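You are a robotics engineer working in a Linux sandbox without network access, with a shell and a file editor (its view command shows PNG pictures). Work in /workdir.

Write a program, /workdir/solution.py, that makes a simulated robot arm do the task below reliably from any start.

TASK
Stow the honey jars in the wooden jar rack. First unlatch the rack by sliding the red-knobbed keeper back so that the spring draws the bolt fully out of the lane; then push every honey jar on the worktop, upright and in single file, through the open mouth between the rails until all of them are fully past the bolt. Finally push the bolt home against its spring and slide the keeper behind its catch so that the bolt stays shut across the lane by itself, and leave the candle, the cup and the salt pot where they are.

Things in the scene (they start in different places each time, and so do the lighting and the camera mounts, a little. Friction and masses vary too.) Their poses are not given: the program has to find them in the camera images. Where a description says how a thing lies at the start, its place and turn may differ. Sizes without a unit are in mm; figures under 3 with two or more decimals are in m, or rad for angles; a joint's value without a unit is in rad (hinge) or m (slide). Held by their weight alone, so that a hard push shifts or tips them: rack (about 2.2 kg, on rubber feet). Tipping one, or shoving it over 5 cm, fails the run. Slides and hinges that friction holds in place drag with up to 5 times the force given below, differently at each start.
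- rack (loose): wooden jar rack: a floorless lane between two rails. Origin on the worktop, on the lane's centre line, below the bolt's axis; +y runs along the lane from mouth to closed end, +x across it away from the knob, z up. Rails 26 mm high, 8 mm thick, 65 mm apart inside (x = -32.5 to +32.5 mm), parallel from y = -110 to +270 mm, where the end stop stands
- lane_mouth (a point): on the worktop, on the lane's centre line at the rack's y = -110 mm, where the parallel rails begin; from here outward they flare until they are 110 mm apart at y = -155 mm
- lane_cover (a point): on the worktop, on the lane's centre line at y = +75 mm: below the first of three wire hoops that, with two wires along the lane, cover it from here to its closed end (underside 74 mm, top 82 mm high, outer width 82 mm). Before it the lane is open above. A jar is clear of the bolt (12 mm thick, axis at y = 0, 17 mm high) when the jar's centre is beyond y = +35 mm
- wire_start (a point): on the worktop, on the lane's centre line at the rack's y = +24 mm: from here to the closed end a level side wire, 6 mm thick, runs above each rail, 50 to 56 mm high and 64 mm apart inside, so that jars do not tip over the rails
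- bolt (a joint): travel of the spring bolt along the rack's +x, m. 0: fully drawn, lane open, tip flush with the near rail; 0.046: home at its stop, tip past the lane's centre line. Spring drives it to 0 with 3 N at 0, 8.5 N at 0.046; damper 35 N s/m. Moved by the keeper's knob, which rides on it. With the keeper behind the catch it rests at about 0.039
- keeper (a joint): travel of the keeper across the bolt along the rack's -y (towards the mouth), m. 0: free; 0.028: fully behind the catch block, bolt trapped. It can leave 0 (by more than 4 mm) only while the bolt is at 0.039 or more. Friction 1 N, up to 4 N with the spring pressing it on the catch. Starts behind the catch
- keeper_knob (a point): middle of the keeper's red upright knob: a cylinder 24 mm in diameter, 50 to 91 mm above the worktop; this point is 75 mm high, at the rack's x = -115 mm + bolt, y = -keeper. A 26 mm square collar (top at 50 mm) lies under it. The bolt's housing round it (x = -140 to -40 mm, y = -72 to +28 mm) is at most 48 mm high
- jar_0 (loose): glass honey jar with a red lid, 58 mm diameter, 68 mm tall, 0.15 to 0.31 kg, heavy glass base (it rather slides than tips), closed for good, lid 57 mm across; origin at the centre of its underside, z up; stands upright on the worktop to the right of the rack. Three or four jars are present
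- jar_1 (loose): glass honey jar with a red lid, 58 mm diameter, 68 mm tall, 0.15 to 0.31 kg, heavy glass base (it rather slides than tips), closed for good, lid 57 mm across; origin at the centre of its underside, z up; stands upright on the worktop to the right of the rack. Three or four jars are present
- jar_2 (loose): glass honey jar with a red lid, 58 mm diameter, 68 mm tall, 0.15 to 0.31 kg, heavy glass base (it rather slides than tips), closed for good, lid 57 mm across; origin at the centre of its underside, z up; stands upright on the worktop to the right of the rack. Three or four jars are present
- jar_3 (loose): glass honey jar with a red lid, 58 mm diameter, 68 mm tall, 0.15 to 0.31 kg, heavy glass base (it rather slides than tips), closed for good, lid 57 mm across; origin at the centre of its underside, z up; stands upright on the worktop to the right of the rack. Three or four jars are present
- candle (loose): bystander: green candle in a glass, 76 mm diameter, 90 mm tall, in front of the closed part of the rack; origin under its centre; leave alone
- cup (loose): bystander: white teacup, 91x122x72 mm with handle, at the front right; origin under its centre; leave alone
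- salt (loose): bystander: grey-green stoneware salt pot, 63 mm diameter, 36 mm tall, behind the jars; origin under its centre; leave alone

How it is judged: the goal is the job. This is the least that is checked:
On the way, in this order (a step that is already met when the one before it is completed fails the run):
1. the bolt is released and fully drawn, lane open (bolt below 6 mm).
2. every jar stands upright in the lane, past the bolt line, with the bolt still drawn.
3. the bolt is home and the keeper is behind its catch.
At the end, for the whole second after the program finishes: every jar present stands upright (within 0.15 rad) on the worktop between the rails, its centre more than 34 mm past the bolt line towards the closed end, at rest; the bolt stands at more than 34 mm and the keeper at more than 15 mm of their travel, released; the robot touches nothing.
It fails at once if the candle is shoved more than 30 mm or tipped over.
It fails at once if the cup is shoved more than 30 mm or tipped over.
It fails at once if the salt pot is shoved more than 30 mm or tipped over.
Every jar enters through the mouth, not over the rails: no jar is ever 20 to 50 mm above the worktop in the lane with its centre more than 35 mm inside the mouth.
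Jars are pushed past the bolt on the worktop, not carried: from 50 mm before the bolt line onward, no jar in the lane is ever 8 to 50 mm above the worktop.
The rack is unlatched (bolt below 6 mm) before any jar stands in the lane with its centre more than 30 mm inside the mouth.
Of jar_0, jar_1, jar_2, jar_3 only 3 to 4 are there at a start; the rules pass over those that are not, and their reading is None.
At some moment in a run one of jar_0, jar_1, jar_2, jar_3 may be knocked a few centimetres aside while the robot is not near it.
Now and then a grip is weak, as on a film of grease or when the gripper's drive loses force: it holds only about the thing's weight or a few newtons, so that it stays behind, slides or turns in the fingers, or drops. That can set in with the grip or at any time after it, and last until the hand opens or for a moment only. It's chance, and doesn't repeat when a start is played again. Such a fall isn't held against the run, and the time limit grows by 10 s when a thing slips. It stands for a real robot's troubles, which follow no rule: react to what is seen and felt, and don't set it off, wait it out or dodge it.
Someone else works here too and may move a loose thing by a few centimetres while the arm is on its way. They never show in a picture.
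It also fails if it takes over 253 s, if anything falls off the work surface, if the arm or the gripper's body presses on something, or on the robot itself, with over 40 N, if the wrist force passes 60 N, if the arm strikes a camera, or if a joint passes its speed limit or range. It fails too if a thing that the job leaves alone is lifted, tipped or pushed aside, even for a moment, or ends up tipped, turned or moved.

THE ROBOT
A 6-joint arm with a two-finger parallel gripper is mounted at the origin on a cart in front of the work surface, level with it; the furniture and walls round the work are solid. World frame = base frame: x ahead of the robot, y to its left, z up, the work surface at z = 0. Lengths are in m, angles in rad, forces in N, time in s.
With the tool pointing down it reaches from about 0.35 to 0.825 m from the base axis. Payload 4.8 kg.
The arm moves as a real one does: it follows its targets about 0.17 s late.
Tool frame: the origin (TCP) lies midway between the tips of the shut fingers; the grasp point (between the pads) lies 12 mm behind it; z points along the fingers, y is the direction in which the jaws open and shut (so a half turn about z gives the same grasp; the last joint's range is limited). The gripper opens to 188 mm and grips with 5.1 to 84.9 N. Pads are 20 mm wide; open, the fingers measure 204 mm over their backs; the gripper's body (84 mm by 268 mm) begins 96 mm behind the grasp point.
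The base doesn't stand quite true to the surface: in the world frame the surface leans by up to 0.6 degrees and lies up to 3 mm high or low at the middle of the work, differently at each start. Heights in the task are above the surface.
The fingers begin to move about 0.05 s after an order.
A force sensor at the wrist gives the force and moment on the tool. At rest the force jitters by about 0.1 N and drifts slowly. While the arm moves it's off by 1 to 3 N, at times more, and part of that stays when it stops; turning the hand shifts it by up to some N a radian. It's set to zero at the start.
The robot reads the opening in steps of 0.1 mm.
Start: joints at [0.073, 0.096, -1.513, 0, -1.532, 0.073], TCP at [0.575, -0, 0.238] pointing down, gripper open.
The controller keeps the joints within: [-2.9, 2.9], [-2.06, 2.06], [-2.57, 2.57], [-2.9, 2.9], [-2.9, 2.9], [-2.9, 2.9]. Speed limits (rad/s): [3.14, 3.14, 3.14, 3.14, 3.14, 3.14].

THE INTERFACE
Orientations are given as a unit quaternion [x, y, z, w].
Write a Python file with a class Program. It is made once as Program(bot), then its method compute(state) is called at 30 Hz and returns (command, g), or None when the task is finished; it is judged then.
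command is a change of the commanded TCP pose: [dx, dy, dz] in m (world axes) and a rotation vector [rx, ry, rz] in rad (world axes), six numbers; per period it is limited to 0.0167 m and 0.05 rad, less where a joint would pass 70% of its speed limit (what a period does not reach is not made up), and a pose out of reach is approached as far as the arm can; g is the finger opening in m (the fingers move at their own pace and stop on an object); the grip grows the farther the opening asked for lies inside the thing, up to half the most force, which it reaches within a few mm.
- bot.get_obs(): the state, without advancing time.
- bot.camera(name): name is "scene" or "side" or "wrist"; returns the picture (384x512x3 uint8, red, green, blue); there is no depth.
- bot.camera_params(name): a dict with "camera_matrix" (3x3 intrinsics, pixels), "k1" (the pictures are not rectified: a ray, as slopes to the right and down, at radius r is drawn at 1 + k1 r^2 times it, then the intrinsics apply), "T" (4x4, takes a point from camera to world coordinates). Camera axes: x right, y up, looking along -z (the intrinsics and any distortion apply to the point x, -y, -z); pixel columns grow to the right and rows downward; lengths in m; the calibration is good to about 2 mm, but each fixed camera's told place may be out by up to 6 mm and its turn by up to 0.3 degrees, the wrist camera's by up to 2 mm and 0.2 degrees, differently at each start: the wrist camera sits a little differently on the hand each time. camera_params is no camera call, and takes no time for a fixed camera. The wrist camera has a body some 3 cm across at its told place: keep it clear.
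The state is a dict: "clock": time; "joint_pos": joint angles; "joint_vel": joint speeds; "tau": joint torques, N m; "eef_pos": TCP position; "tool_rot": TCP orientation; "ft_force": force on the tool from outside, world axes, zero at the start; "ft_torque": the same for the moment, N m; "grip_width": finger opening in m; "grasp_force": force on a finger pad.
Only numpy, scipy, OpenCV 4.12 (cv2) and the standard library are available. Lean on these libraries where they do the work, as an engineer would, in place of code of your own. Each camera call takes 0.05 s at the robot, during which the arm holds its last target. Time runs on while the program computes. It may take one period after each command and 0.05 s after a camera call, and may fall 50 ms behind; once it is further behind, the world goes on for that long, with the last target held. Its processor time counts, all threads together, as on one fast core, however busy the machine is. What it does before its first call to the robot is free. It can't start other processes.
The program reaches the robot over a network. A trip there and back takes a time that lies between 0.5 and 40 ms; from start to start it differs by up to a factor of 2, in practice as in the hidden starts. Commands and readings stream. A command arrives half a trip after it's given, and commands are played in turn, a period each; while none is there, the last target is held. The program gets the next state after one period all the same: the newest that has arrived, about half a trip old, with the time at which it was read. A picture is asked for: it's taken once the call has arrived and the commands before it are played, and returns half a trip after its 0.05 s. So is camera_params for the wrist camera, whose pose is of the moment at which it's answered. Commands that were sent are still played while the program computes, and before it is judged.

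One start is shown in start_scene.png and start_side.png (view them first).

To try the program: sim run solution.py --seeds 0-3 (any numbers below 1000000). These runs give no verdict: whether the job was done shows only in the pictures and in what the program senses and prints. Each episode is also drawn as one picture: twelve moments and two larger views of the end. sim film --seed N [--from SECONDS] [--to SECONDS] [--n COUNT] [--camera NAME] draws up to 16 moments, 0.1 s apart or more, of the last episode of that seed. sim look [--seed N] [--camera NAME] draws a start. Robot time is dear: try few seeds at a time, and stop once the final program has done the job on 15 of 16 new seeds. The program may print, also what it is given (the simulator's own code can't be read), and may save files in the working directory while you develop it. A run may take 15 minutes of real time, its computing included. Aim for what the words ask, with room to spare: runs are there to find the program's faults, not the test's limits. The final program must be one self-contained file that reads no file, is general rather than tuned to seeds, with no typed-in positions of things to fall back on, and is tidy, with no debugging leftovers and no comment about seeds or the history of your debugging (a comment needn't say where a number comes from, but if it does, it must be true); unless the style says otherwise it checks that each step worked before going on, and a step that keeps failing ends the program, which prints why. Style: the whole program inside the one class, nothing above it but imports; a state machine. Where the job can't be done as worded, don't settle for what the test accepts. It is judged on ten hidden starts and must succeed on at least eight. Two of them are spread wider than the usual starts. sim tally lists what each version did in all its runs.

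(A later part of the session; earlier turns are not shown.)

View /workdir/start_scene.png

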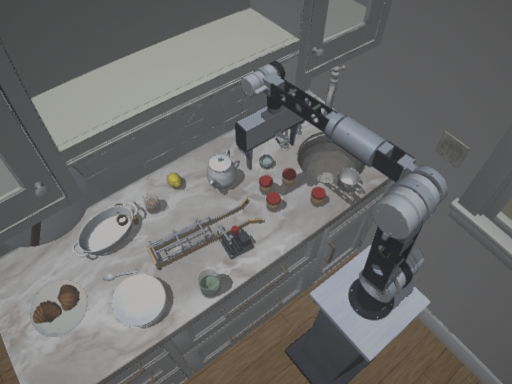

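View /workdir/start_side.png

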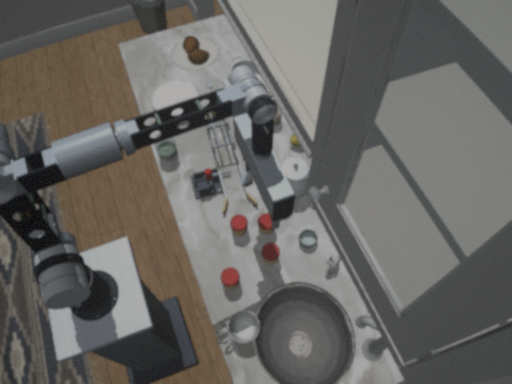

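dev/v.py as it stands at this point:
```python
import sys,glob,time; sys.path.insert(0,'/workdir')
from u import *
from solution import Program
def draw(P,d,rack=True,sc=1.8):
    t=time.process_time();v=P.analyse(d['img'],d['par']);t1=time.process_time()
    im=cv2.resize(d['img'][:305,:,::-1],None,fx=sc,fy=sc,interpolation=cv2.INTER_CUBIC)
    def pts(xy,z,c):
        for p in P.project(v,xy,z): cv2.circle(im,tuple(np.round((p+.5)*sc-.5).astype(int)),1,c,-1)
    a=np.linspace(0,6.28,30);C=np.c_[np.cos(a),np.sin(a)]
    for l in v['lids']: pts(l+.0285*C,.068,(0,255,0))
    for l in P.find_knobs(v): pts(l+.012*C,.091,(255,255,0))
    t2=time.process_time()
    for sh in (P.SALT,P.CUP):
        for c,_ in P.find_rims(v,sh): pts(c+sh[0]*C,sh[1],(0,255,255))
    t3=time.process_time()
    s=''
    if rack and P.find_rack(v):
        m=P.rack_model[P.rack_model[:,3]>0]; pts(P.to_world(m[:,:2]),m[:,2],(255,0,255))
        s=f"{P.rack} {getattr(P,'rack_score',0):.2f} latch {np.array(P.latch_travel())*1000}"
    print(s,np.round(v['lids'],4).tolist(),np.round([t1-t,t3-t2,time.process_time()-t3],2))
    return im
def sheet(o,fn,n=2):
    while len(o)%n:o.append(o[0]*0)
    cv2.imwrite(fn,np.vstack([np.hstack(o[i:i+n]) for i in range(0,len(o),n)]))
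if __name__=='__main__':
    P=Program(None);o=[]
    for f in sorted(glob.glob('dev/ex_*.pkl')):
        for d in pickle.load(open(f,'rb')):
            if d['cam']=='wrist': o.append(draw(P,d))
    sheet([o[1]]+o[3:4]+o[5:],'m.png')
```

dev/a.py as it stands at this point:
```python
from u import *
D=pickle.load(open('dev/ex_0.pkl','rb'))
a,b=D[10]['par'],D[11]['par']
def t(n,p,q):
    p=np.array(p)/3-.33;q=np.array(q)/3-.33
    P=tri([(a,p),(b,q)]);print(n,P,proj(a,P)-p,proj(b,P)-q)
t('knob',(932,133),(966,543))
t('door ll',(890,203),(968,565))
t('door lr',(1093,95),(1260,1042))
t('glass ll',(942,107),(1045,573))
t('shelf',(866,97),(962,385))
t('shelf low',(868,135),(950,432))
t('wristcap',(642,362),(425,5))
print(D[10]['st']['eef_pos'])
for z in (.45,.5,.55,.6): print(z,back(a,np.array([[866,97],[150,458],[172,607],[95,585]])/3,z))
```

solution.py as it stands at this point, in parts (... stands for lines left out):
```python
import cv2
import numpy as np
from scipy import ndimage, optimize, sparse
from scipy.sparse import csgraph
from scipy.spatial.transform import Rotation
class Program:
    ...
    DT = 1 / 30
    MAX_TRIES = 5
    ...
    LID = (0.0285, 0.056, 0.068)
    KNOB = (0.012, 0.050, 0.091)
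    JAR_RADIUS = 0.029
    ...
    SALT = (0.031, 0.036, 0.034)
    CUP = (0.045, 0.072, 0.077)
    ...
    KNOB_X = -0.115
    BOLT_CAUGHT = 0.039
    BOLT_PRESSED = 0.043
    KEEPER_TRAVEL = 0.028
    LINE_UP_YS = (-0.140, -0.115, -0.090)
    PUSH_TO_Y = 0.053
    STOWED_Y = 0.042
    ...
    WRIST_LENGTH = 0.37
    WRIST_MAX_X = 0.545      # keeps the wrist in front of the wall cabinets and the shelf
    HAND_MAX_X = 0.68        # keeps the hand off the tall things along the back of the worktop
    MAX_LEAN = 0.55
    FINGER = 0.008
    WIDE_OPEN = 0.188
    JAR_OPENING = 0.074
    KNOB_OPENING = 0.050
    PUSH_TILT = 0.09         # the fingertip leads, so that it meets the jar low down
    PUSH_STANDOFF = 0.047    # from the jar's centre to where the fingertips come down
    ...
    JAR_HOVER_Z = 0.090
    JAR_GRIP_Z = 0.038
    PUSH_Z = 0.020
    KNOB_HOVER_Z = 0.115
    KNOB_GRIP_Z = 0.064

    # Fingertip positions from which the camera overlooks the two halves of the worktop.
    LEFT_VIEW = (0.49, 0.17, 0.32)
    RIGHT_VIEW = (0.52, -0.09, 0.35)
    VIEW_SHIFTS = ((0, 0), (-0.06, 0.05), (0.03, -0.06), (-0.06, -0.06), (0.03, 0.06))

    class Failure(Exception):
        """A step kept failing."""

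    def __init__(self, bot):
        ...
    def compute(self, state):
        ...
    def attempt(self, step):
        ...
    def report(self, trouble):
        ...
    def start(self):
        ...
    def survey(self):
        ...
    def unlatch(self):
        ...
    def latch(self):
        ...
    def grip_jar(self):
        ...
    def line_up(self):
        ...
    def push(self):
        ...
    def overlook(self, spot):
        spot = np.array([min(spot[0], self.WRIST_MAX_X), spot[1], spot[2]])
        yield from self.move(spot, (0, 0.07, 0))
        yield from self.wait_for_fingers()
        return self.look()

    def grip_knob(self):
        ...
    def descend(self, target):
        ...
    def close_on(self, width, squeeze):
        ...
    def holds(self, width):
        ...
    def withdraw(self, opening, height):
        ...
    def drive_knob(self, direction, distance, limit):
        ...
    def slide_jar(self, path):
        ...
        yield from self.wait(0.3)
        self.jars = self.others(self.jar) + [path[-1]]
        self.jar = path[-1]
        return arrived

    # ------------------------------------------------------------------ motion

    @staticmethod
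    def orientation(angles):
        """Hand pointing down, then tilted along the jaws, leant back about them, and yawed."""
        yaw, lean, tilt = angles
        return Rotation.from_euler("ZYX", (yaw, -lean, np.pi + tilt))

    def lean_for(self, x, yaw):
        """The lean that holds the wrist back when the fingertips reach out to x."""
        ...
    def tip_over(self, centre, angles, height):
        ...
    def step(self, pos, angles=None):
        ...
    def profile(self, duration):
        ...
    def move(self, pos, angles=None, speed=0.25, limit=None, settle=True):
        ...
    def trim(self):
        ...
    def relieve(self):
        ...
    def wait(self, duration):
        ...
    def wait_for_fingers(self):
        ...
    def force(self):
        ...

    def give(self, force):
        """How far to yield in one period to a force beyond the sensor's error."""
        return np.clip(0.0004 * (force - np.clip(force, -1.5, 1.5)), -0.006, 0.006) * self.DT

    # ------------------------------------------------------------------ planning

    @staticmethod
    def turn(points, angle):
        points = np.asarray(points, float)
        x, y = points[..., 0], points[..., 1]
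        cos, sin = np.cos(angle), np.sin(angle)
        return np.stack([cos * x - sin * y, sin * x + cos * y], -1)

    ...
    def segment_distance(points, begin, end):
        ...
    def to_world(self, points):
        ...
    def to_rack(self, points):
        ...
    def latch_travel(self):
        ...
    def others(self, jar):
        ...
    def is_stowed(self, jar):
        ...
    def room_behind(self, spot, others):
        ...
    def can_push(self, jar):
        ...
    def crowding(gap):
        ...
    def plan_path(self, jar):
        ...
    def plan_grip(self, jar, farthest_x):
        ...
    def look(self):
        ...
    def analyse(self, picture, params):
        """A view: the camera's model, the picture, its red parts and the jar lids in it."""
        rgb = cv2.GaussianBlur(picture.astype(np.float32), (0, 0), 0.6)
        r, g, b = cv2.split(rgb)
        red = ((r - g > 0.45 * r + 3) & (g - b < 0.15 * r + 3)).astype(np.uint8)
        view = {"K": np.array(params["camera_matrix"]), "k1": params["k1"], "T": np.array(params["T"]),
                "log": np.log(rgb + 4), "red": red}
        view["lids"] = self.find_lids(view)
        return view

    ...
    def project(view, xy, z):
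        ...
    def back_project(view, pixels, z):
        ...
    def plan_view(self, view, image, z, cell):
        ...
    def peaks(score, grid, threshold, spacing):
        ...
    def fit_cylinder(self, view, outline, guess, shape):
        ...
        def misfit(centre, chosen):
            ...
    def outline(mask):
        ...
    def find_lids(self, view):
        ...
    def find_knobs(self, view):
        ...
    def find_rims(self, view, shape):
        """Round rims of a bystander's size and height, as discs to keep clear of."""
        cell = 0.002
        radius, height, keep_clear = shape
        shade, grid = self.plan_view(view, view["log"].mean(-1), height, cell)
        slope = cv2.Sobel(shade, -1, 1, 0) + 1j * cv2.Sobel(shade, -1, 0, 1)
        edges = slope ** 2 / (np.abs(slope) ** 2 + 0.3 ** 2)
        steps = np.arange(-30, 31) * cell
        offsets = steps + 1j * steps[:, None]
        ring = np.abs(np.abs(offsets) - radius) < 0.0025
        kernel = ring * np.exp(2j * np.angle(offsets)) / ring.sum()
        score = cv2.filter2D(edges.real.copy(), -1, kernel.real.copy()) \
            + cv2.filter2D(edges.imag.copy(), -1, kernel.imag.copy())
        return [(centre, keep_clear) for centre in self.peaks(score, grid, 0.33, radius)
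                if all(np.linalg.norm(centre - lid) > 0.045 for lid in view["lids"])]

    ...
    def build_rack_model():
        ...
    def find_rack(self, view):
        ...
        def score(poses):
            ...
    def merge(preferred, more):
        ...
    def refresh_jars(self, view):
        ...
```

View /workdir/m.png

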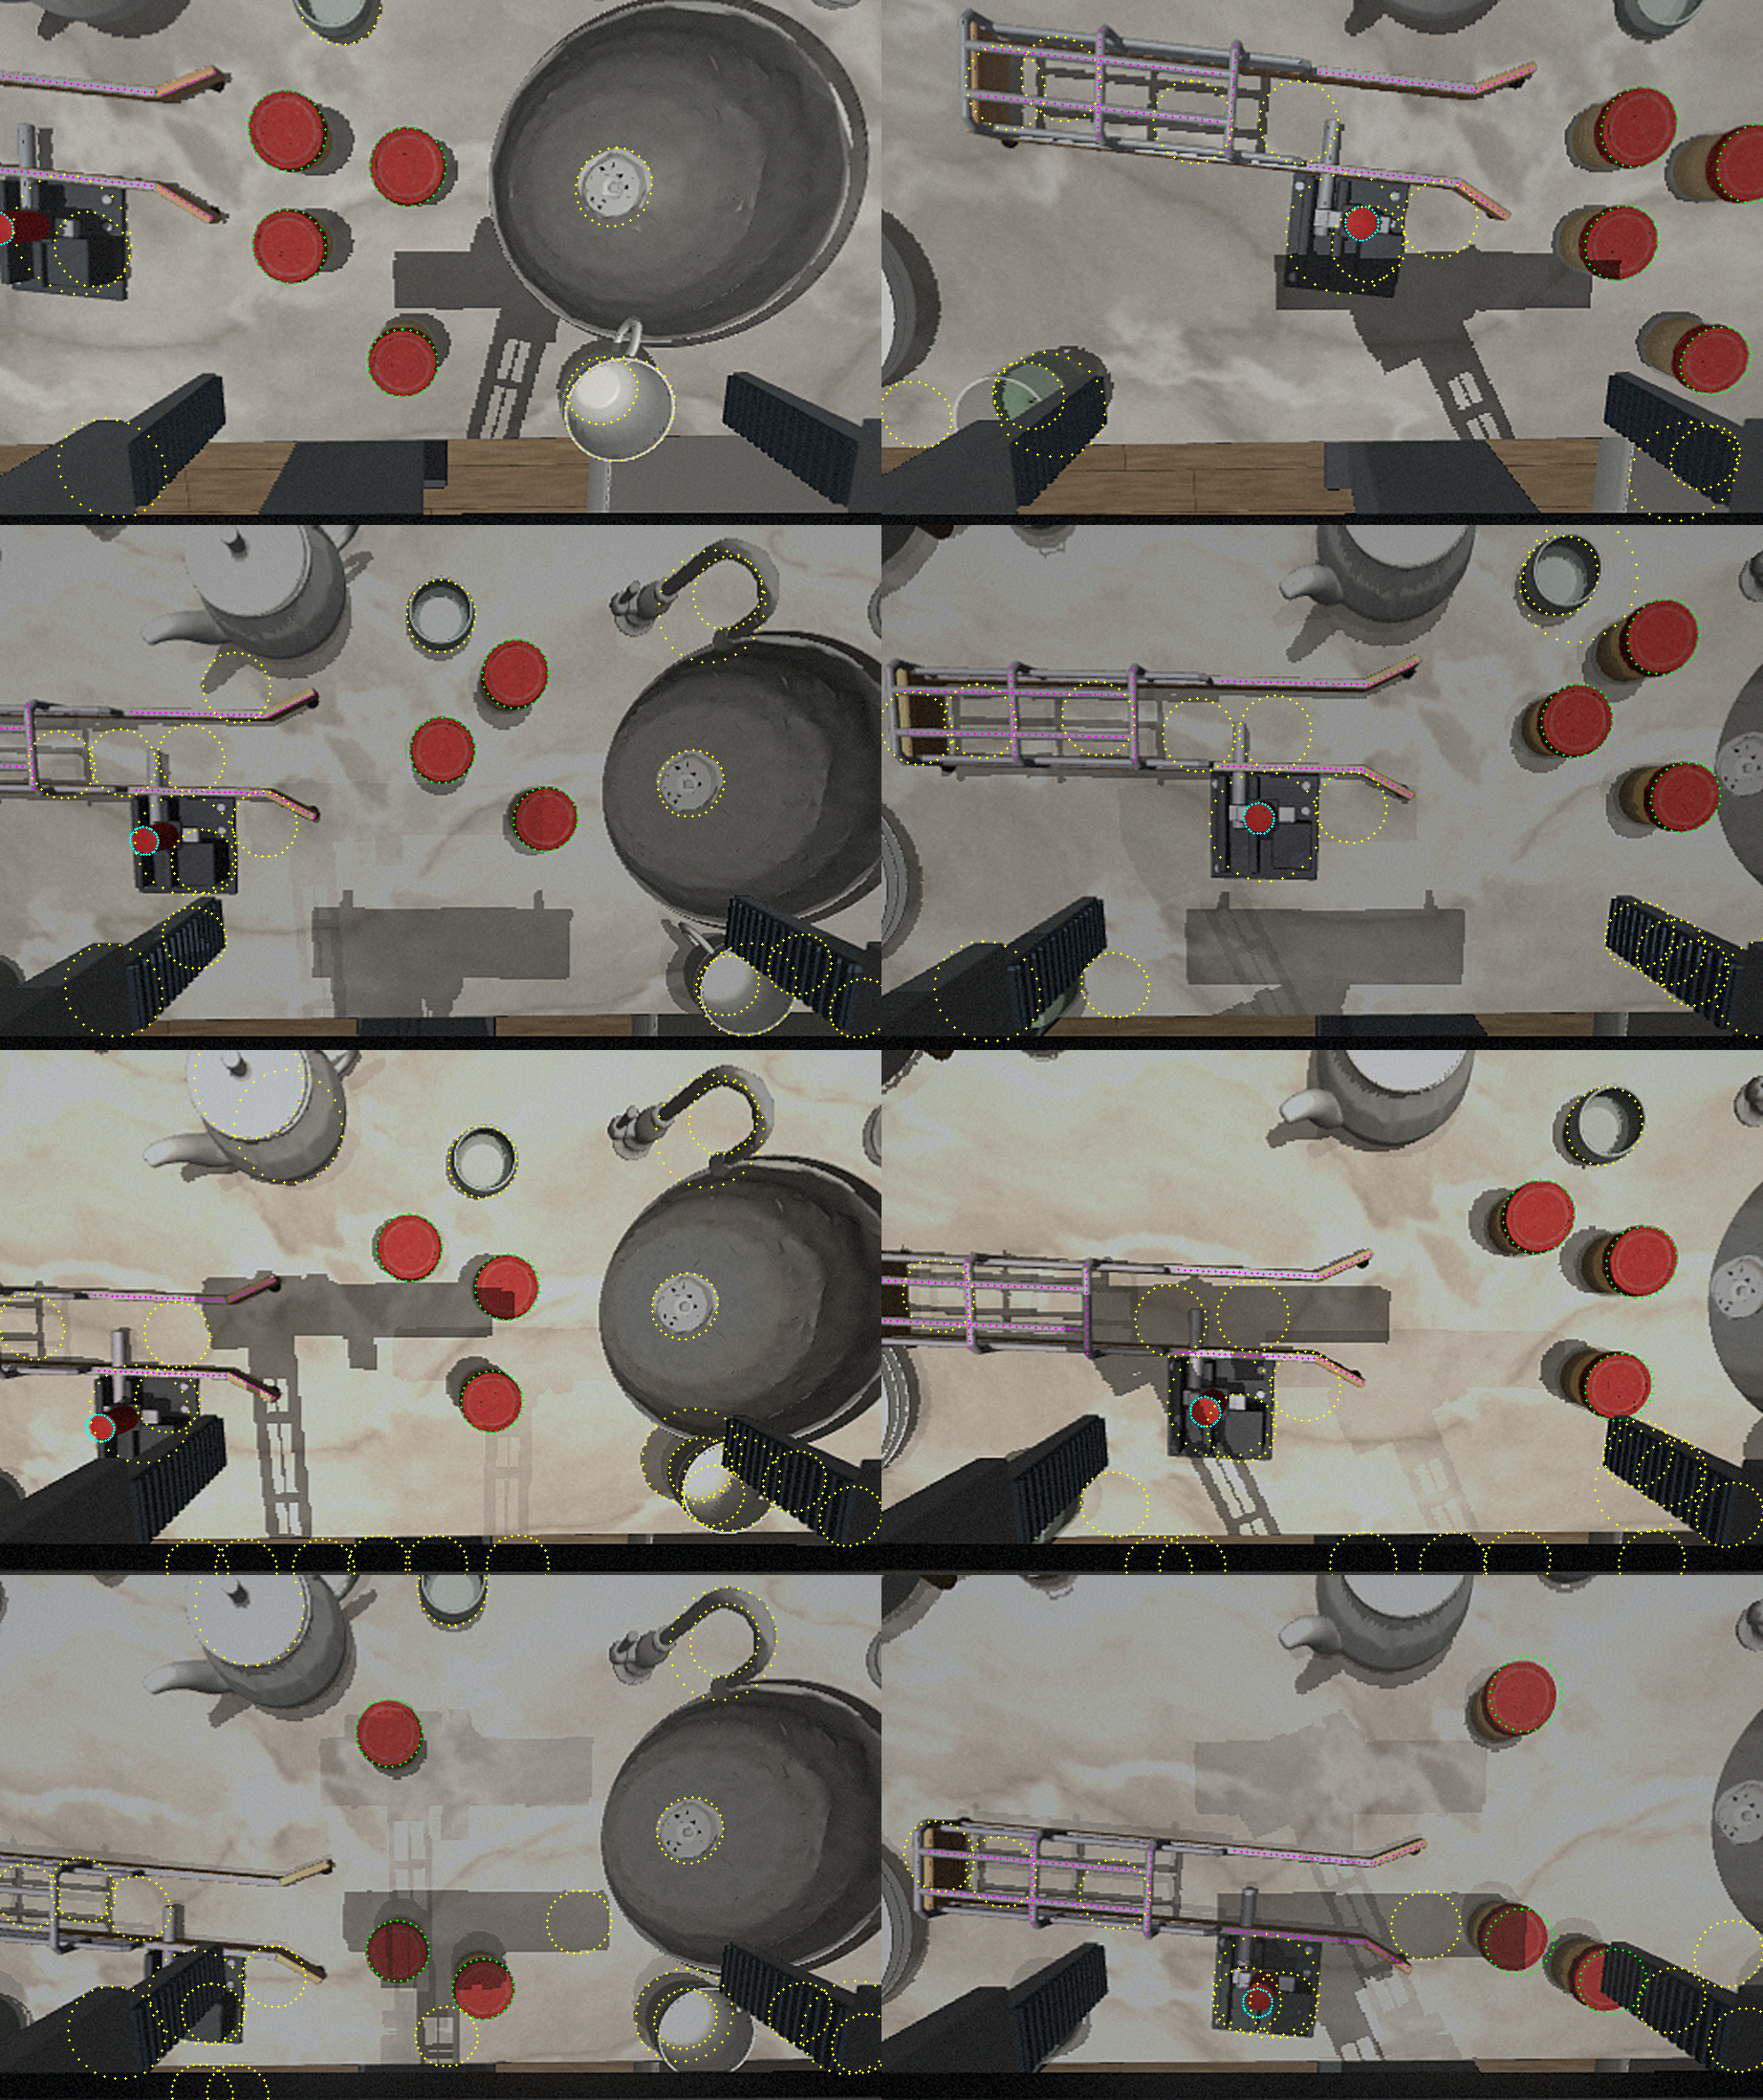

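```bash
cd /workdir && cat > dev/a.py <<'E'
from v import *
P=Program(None);o=[]
for f in sorted(glob.glob('dev/ex_*.pkl')):
    d=[d for d in pickle.load(open(f,'rb')) if d['cam']=='wrist'][-1]
    rgb=cv2.GaussianBlur(d['img'].astype('f4'),(0,0),.6);r,g,b=cv2.split(rgb)
    print(np.percentile(d['img'][:300].min(-1),[0.1,1,5]),d['img'][298:310,200:300].mean((1,2)))
    m=np.clip((r-2*g+b)/(r+5)*400,0,255).astype('u1'); m2=np.clip((r-g)/(r+5)*300,0,255).astype('u1')
    o.append(np.hstack([d['img'][...,::-1],np.dstack([m]*3),np.dstack([m2]*3)])[:300])
print(d['img'][60:100:2,358]); print(d['img'][225:260,219])
cv2.imwrite('m.png',cv2.resize(np.vstack(o),None,fx=1.25,fy=1.25))
E
python3 dev/a.py
```

View /workdir/m.png

```text
[ 0. 11. 30.] [63.9733  8.5167 12.01   14.5133 13.8867 13.98   13.9967 14.3    13.8133
 13.5167 14.4433 13.9   ]
[ 0.  2. 24.] [6.7533 8.9933 7.31   8.6667 9.9467 7.68   8.4833 8.8667 7.4367 7.87
 8.17   7.81  ]
[ 0.  0. 12.] [ 7.3     8.24    8.15    6.9567 10.43   53.7667 49.4267 49.0467 49.06
 48.86   47.96   48.06  ]
[ 0.  7. 23.] [23.07   20.7667 21.86   22.31   20.39   17.6367 38.13   62.8567 60.3667
 59.64   60.1033 58.9667]
[[136  54  51]
 [141  74  72]
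 [142  70  68]
 [137  51  48]
 [137  53  46]
 [140  56  49]
 [141  58  53]
 [139  50  46]
 [143  55  54]
 [142  59  56]
 [140  68  60]
 [137  55  49]
 [143  53  52]
 [122  48  42]
 [ 56  29  27]
 [ 37  19  21]
 [ 93  77  53]
 [ 70  63  50]
 [ 61  57  48]
 [107 105 100]]
[[ 35  41  35]
 [ 40  40  40]
 [ 39  43  40]
 [ 20  24  19]
 [ 60  67  68]
 [ 60  40  39]
 [ 51  27  27]
 [ 48  27  17]
 [ 56  25  31]
 [ 48  24  22]
 [ 49  23  17]
 [ 37  15  23]
 [ 88  28  29]
 [109  30  27]
 [112  40  37]
 [112  44  42]
 [108  30  31]
 [115  45  39]
 [109  31  33]
 [113  43  38]
 [112  39  35]
 [115  43  40]
 [112  38  39]
 [109  35  38]
 [104  34  28]
 [103  33  34]
 [109  36  36]
 [104  31  32]
 [ 24  23  19]
 [ 20  18  24]
 [ 25  28  26]
 [ 29  34  33]
 [ 37  40  36]
 [ 33  37  33]
 [ 25  26  29]]
```

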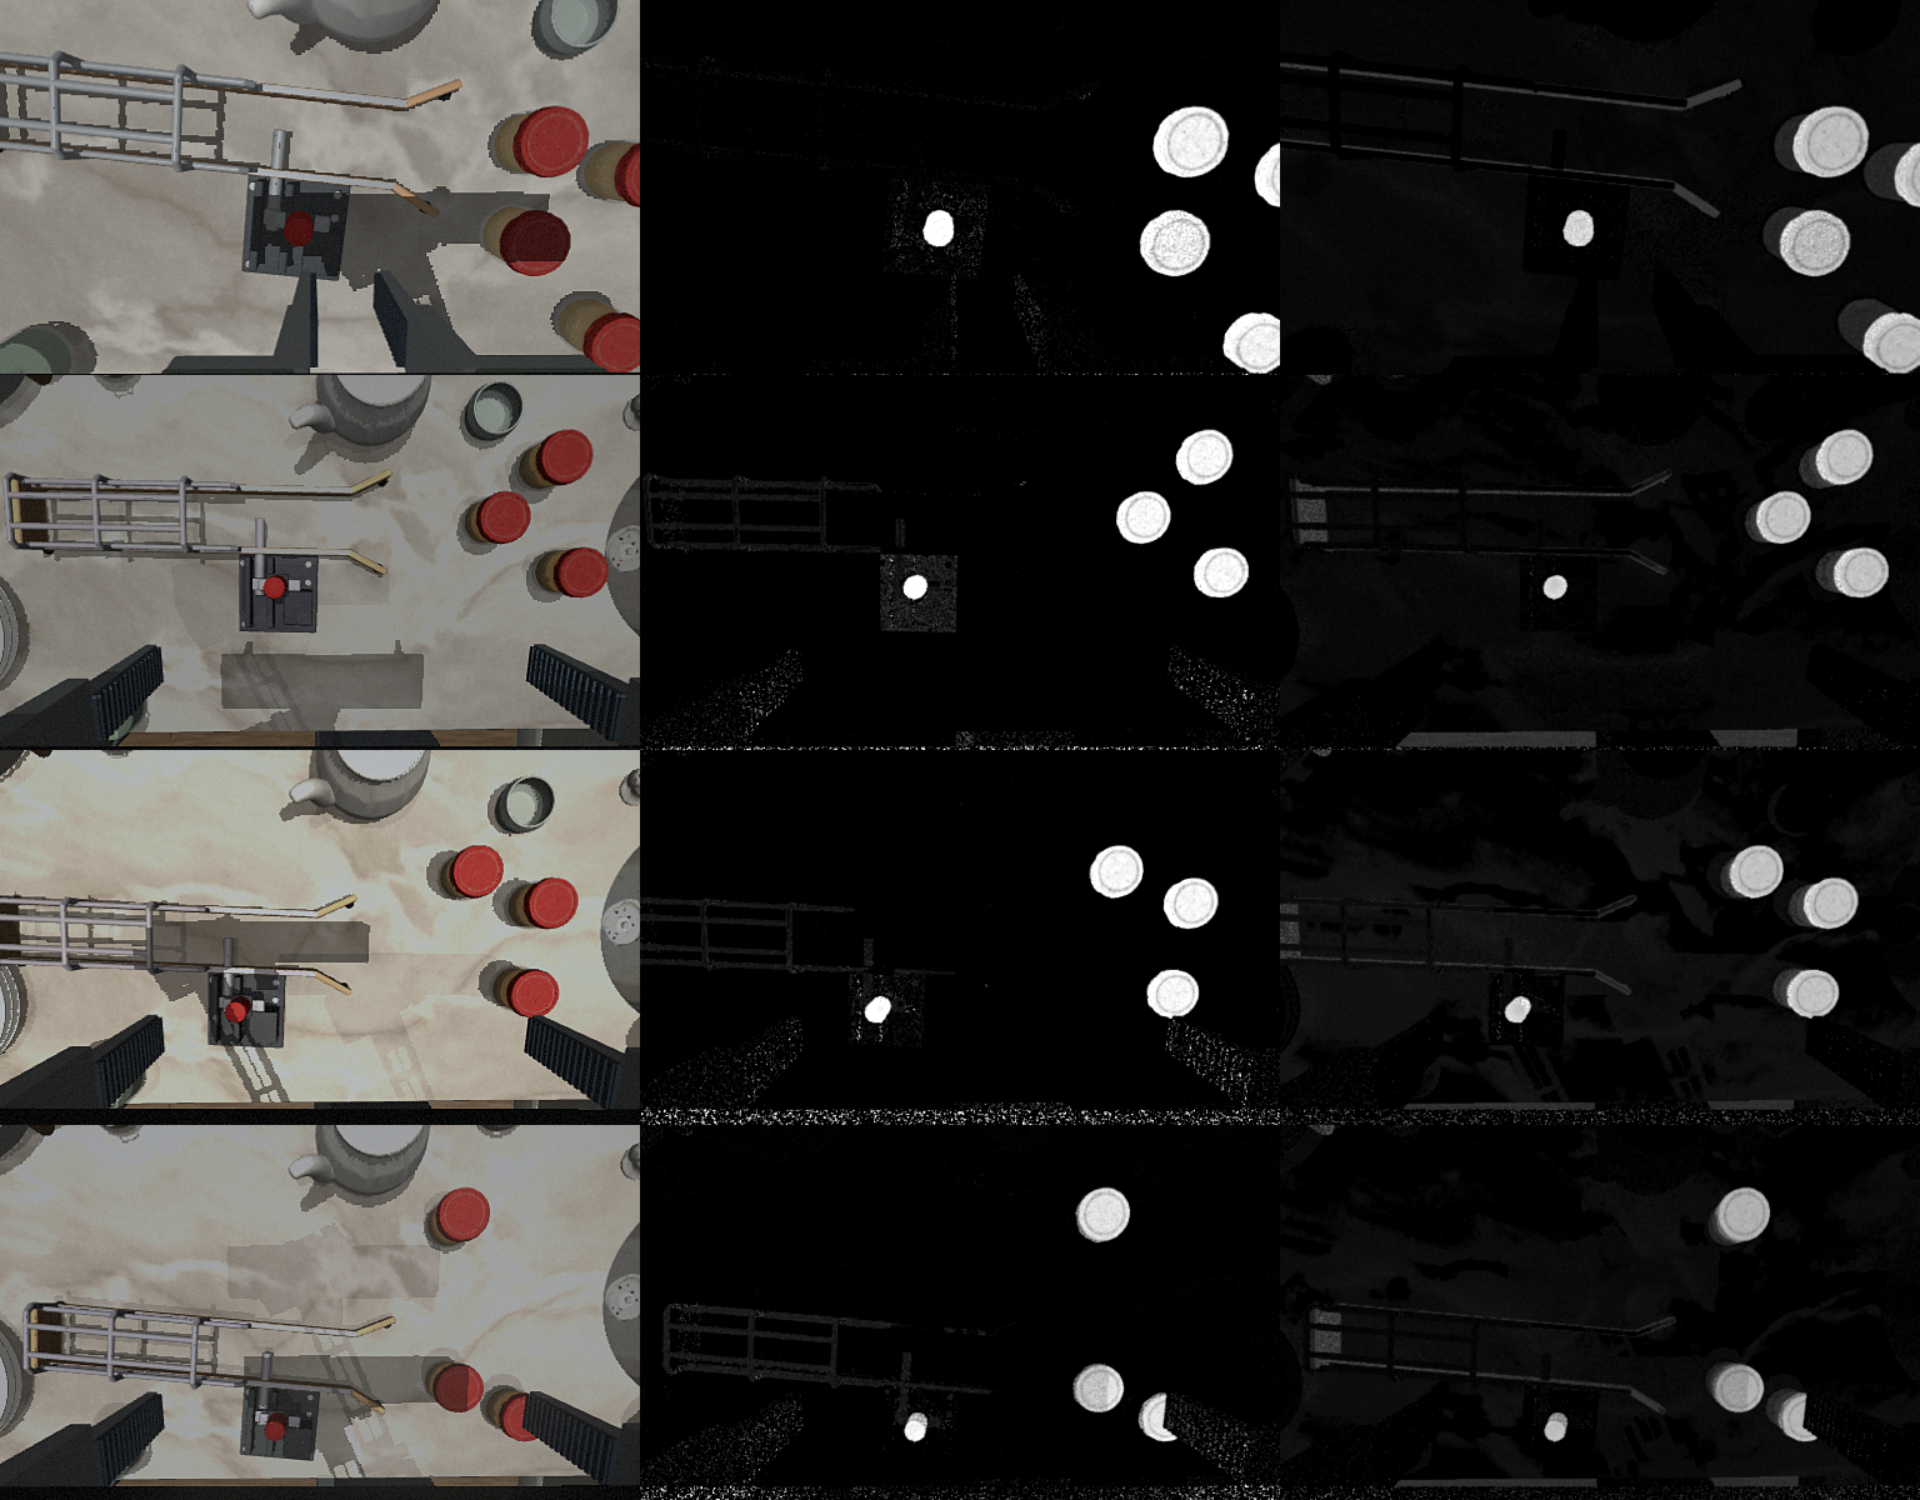

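```bash
cd /workdir && python3 - <<'E'
s=open('solution.py').read()
s=s.replace("red = ((r - g > 0.45 * r + 3) & (g - b < 0.15 * r + 3)).astype(np.uint8)","red = (np.minimum(r - g, r - 2 * g + b) > 0.24 * r + 5).astype(np.uint8)")
a=s.index("        return [(centre, keep_clear) for centre");b=s.index("    @staticmethod\n    def build_rack")
s=s[:a]+'''        rays = np.exp(2j * np.pi * np.arange(60) / 60)
        around = (radius + np.array([[-0.002], [0], [0.002]])) * rays
        rims = []
        for centre in self.peaks(score, grid, 0.35, radius):
            cells = (complex(*(centre - grid[0, 0])) + around) / cell
            seen = ndimage.map_coordinates(edges, [cells.imag, cells.real], order=1)
            closed = np.mean((seen / rays ** 2).real.max(0) > 0.5)
            if closed > 0.6: print('   rim',radius,centre,closed)
            if closed > 0.8 and all(np.linalg.norm(centre - lid) > 0.045 for lid in view["lids"]):
                rims.append((centre, keep_clear))
        return rims

'''+s[b:]
s=s.replace("RIGHT_VIEW = (0.52, -0.09, 0.35)","RIGHT_VIEW = (0.51, -0.12, 0.36)\n    VIEW_MAX_X = 0.51\n    VIEW_LEAN = 0.11")
s=s.replace("min(spot[0], self.WRIST_MAX_X), spot[1]","min(spot[0], self.VIEW_MAX_X), spot[1]").replace("(0, 0.07, 0))","(0, self.VIEW_LEAN, 0))")
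s=s.replace("LEFT_VIEW = (0.49, 0.17, 0.32)","LEFT_VIEW = (0.47, 0.19, 0.32)")
open('solution.py','w').write(s)
E
python3 dev/v.py
```

```text
   rim 0.031 [ 0.5631 -0.1327] 1.0
   rim 0.031 [ 0.5911 -0.0367] 1.0
   rim 0.031 [ 0.6991 -0.0607] 1.0
   rim 0.031 [ 0.4991 -0.0327] 0.9833333333333333
   rim 0.031 [0.6051 0.2673] 0.7166666666666667
   rim 0.045 [0.5311 0.1551] 0.7
[ 0.6033  0.1955 -0.1031] 0.43 latch [38.0152 26.6511] [[0.5691, -0.1214], [0.509, -0.0289], [0.5948, -0.0319]] [0.13 0.08 0.24]
   rim 0.031 [ 0.5976 -0.0227] 1.0
   rim 0.031 [ 0.5056 -0.0207] 1.0
   rim 0.031 [ 0.4056 -0.1127] 1.0
   rim 0.031 [ 0.5696 -0.1187] 0.9833333333333333
   rim 0.031 [ 0.3796 -0.2887] 0.9166666666666666
   rim 0.045 [ 0.3752 -0.2927] 0.9666666666666667
   rim 0.045 [0.5172 0.1373] 0.65
[ 0.6036  0.1984 -0.1083] 0.32 latch [37.9744 27.4477] [[0.414, -0.1148], [0.5934, -0.0307], [0.508, -0.0274], [0.5676, -0.1204]] [0.09 0.11 0.1 ]
   rim 0.031 [ 0.5963 -0.0339] 1.0
   rim 0.031 [ 0.5703 -0.1299] 1.0
   rim 0.031 [ 0.5083 -0.0319] 0.9833333333333333
   rim 0.031 [ 0.4083 -0.1239] 0.9833333333333333
   rim 0.031 [0.6003 0.2661] 0.7666666666666667
   rim 0.031 [0.6163 0.3261] 0.65
   rim 0.031 [0.5043 0.1541] 0.6166666666666667
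   rim 0.045 [0.5157 0.1579] 0.7166666666666667
[ 0.6047  0.1956 -0.1083] 0.46 latch [37.9504 26.9798] [[0.4148, -0.116], [0.5688, -0.1208], [0.5942, -0.0316], [0.5094, -0.0283]] [0.06 0.11 0.09]
   rim 0.031 [ 0.5094 -0.0433] 1.0
   rim 0.031 [ 0.6014 -0.0473] 1.0
   rim 0.031 [ 0.4114 -0.1333] 0.9833333333333333
   rim 0.031 [ 0.5734 -0.1373] 0.6333333333333333
   rim 0.031 [0.6314 0.4527] 0.65
   rim 0.031 [0.6374 0.4087] 0.6666666666666666
   rim 0.031 [0.6054 0.3067] 0.6333333333333333
   rim 0.045 [0.3809 0.4267] 0.6833333333333333
[ 0.6071  0.1947 -0.1059] 0.61 latch [38.1873 27.1015] [[0.4176, -0.115], [0.5973, -0.0314], [0.5118, -0.0283], [0.5718, -0.1224]] [0.06 0.11 0.09]
   rim 0.031 [ 0.5974 -0.0463] 0.9833333333333333
   rim 0.031 [ 0.5054 -0.0423] 0.9166666666666666
   rim 0.031 [ 0.4054 -0.1343] 0.8
   rim 0.031 [ 0.6954 -0.0503] 0.6666666666666666
   rim 0.031 [0.6214 0.3597] 0.6833333333333333
   rim 0.031 [ 0.4294 -0.1003] 0.7166666666666667
[ 0.6058  0.1935 -0.1073] 0.61 latch [38.0905 26.3155] [[0.5109, -0.029], [0.5963, -0.0323], [0.4168, -0.1184]] [0.04 0.07 0.2 ]
   rim 0.031 [ 0.7155 -0.0268] 1.0
   rim 0.031 [ 0.5315 -0.1248] 1.0
   rim 0.031 [ 0.6635 -0.0928] 1.0
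   rim 0.031 [ 0.5955 -0.0288] 1.0
   rim 0.031 [ 0.7355 -0.2848] 0.7166666666666667
   rim 0.031 [ 0.3655 -0.3128] 0.7166666666666667
   rim 0.031 [ 0.5655 -0.2628] 0.7333333333333333
   rim 0.031 [0.5835 0.3292] 0.7333333333333333
   rim 0.031 [0.4915 0.2012] 0.8
   rim 0.031 [0.5855 0.2712] 0.6166666666666667
   rim 0.031 [ 0.3875 -0.3828] 0.6666666666666666
   rim 0.045 [ 0.3757 -0.3121] 0.7166666666666667
   rim 0.045 [0.5117 0.2019] 0.6666666666666666
   rim 0.045 [ 0.7137 -0.2541] 0.6666666666666666
[ 0.596   0.2506 -0.0248] 0.35 latch [38.2726 24.3943] [[0.6599, -0.0903], [0.5344, -0.1203], [0.5952, -0.0276]] [0.06 0.13 0.09]
   rim 0.031 [ 0.668  -0.1061] 1.0
   rim 0.031 [ 0.6    -0.0421] 1.0
   rim 0.031 [ 0.718  -0.0221] 1.0
   rim 0.031 [ 0.536  -0.1381] 0.9666666666666667
   rim 0.031 [0.594  0.5259] 0.6833333333333333
   rim 0.031 [ 0.53   -0.1041] 0.65
   rim 0.031 [ 0.394  -0.1441] 0.6333333333333333
   rim 0.031 [0.6    0.4699] 0.6333333333333333
   rim 0.045 [0.5122 0.2226] 0.6666666666666666
[ 0.5981  0.2482 -0.0227] 0.47 latch [38.2059 24.1292] [[0.5975, -0.0291], [0.5362, -0.1226], [0.662, -0.0915]] [0.05 0.12 0.1 ]
   rim 0.031 [ 0.5848 -0.0881] 1.0
   rim 0.031 [0.6208 0.0019] 1.0
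   rim 0.031 [ 0.6968 -0.0661] 1.0
   rim 0.031 [ 0.4768 -0.0761] 1.0
   rim 0.031 [ 0.4088 -0.2841] 0.7833333333333333
   rim 0.031 [ 0.7348 -0.2821] 0.7
   rim 0.031 [0.4768 0.2359] 0.6333333333333333
   rim 0.045 [ 0.431  -0.2574] 0.7333333333333333
   rim 0.045 [ 0.405  -0.2954] 0.75
   rim 0.045 [ 0.713  -0.2534] 0.6333333333333333
[ 0.5411  0.2891 -0.0407] 0.30 latch [38.7263 24.0037] [[0.6181, 0.0002], [0.4816, -0.0735], [0.5839, -0.0855]] [0.06 0.14 0.09]
   rim 0.031 [ 0.5873 -0.0993] 1.0
   rim 0.031 [ 0.6233 -0.0093] 1.0
   rim 0.031 [ 0.6973 -0.0613] 1.0
   rim 0.031 [ 0.4793 -0.0873] 0.9666666666666667
   rim 0.031 [0.5573 0.5087] 0.7
   rim 0.045 [0.4674 0.2574] 0.65
[ 0.5427  0.2872 -0.0442] 0.59 latch [38.5778 22.4833] [[0.4816, -0.0736], [0.6192, 0.0015], [0.5851, -0.0838]] [0.06 0.12 0.09]
   rim 0.031 [0.4514 0.0156] 1.0
   rim 0.031 [0.6554 0.0216] 1.0
   rim 0.031 [ 0.4134 -0.0684] 0.9833333333333333
   rim 0.031 [ 0.3814 -0.2704] 0.9333333333333333
   rim 0.031 [ 0.7814 -0.0364] 0.6166666666666667
   rim 0.031 [0.5114 0.3176] 0.75
   rim 0.031 [ 0.7374 -0.2824] 0.7
   rim 0.031 [ 0.5674 -0.2624] 0.7666666666666667
   rim 0.031 [ 0.3874 -0.3844] 0.6666666666666666
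   rim 0.031 [0.5054 0.3716] 0.6666666666666666
   rim 0.031 [0.3874 0.1996] 0.6166666666666667
   rim 0.045 [ 0.3976 -0.2517] 0.7666666666666667
   rim 0.045 [ 0.7236 -0.2637] 0.6666666666666666
   rim 0.045 [0.4156 0.1983] 0.6333333333333333
 [[0.4203, -0.0667], [0.6511, 0.0191], [0.4565, 0.014]] [0.09 0.15 0.01]
   rim 0.031 [0.6599 0.0083] 1.0
   rim 0.031 [0.4539 0.0043] 1.0
   rim 0.031 [ 0.4159 -0.0797] 0.8833333333333333
   rim 0.031 [0.5259 0.5143] 0.6166666666666667
   rim 0.031 [0.3899 0.2103] 0.6166666666666667
   rim 0.031 [0.4919 0.3603] 0.6166666666666667
   rim 0.045 [0.4181 0.223 ] 0.6666666666666666
[ 0.4926  0.2422 -0.0938] 0.57 latch [38.5615 22.4144] [[0.6544, 0.0175], [0.4569, 0.0103], [0.4227, -0.0688]] [0.06 0.11 0.1 ]
```

```bash
cd /workdir && python3 - <<'E'
s=open('solution.py').read()
s=s.replace("            if closed > 0.6: print('   rim',radius,centre,closed)\n","").replace("closed > 0.8 and","closed > 0.85 and")
open('solution.py','w').write(s)
E
cat > dev/tail.py <<'E'

_P=Program
class Program(_P):
    def __init__(s,bot):
        super().__init__(bot); s.L=[]; s.I=[]
    def analyse(s,img,par):
        s.I.append(dict(img=img,par=par,t=s.obs['clock'],state=s.state,cam='wrist')); return super().analyse(img,par)
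    def compute(s,st):
        import pickle,os,time
        r=super().compute(st)
        s.L.append((s.state,np.r_[st['clock'],s.pos,st['eef_pos'],st['ft_force'],st['grip_width'],s.opening,st['grasp_force'],s.angles,st['joint_pos']]))
        if r is None or (st['clock']>245 and not hasattr(s,'sv')):
            s.sv=1
            for c in ('scene','side'): s.I.append(dict(img=s.bot.camera(c),par=s.bot.camera_params(c),t=st['clock'],state='END',cam=c))
            fn=f'run_{int(time.time())%100000}_{os.getpid()}'
            pickle.dump((s.L,s.I),open(f'/workdir/dev/{fn}.pkl','wb'))
            print(fn,'rack',np.round(s.rack,4),'jars',np.round([s.to_rack(j)*1000 for j in s.jars]).tolist(),'by',[np.round(b[0],3).tolist() for b in s.bystanders])
        return r
E
cat > dev/plot.py <<'E'
import sys;from v import *
L,I=pickle.load(open(f'dev/{sys.argv[1]}.pkl','rb'))
t0,t1=float(sys.argv[2]),float(sys.argv[3]);k=int(sys.argv[4])
for s,a in L[::k]:
    if t0<=a[0]<=t1: print(f"{a[0]:6.2f} {s:8s}",' '.join(f'{x*1000:6.1f}' for x in a[1:4]),'|',' '.join(f'{x*1000:5.1f}' for x in a[4:7]-a[1:4]),'|',' '.join(f'{x:5.1f}' for x in a[7:10]),f'| {a[10]*1000:5.1f} {a[11]*1000:5.1f} {a[12]:4.1f} |',np.round(a[13:15],2))
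E
cat solution.py dev/tail.py > dev/dbg.py; time sim run dev/dbg.py --seeds 0
```

```text
seed 0: ran (133.37 s, 2.38 s of it while the program computed)
  peaks (forces smoothed over 0.04 s; joint_speed as a share of its limit): {'wrist_N': 11.64, 'joint_speed': 0.21}; upsets: ['jar_0 knocked at 44.5 s']
  printed:
    4.6 s: 0 of 4 jars stowed, bolt 38 mm, keeper 27 mm
    21.1 s: 0 of 4 jars stowed, bolt -1 mm, keeper -0 mm
    43.1 s: 1 of 4 jars stowed, bolt -1 mm, keeper 0 mm
    65.6 s: 2 of 4 jars stowed, bolt -1 mm, keeper 0 mm
    88.8 s: 3 of 4 jars stowed, bolt -1 mm, keeper -0 mm
    113.4 s: 4 of 4 jars stowed, bolt -1 mm, keeper -0 mm
    131.6 s: 4 of 4 jars stowed, bolt 38 mm, keeper 28 mm
    run_21516_1382 rack [ 0.6086  0.1921 -0.0994] jars [[3.0, 51.0], [-5.0, 223.0], [-5.0, 108.0], [4.0, 165.0]] by [[0.695, -0.065], [0.377, -0.289], [0.374, -0.293]]
seed 0 drawn, picture: /workdir/pics/film_5_0.png
1 run

real	3m9.372s
user	0m0.030s
sys	0m0.012s
```

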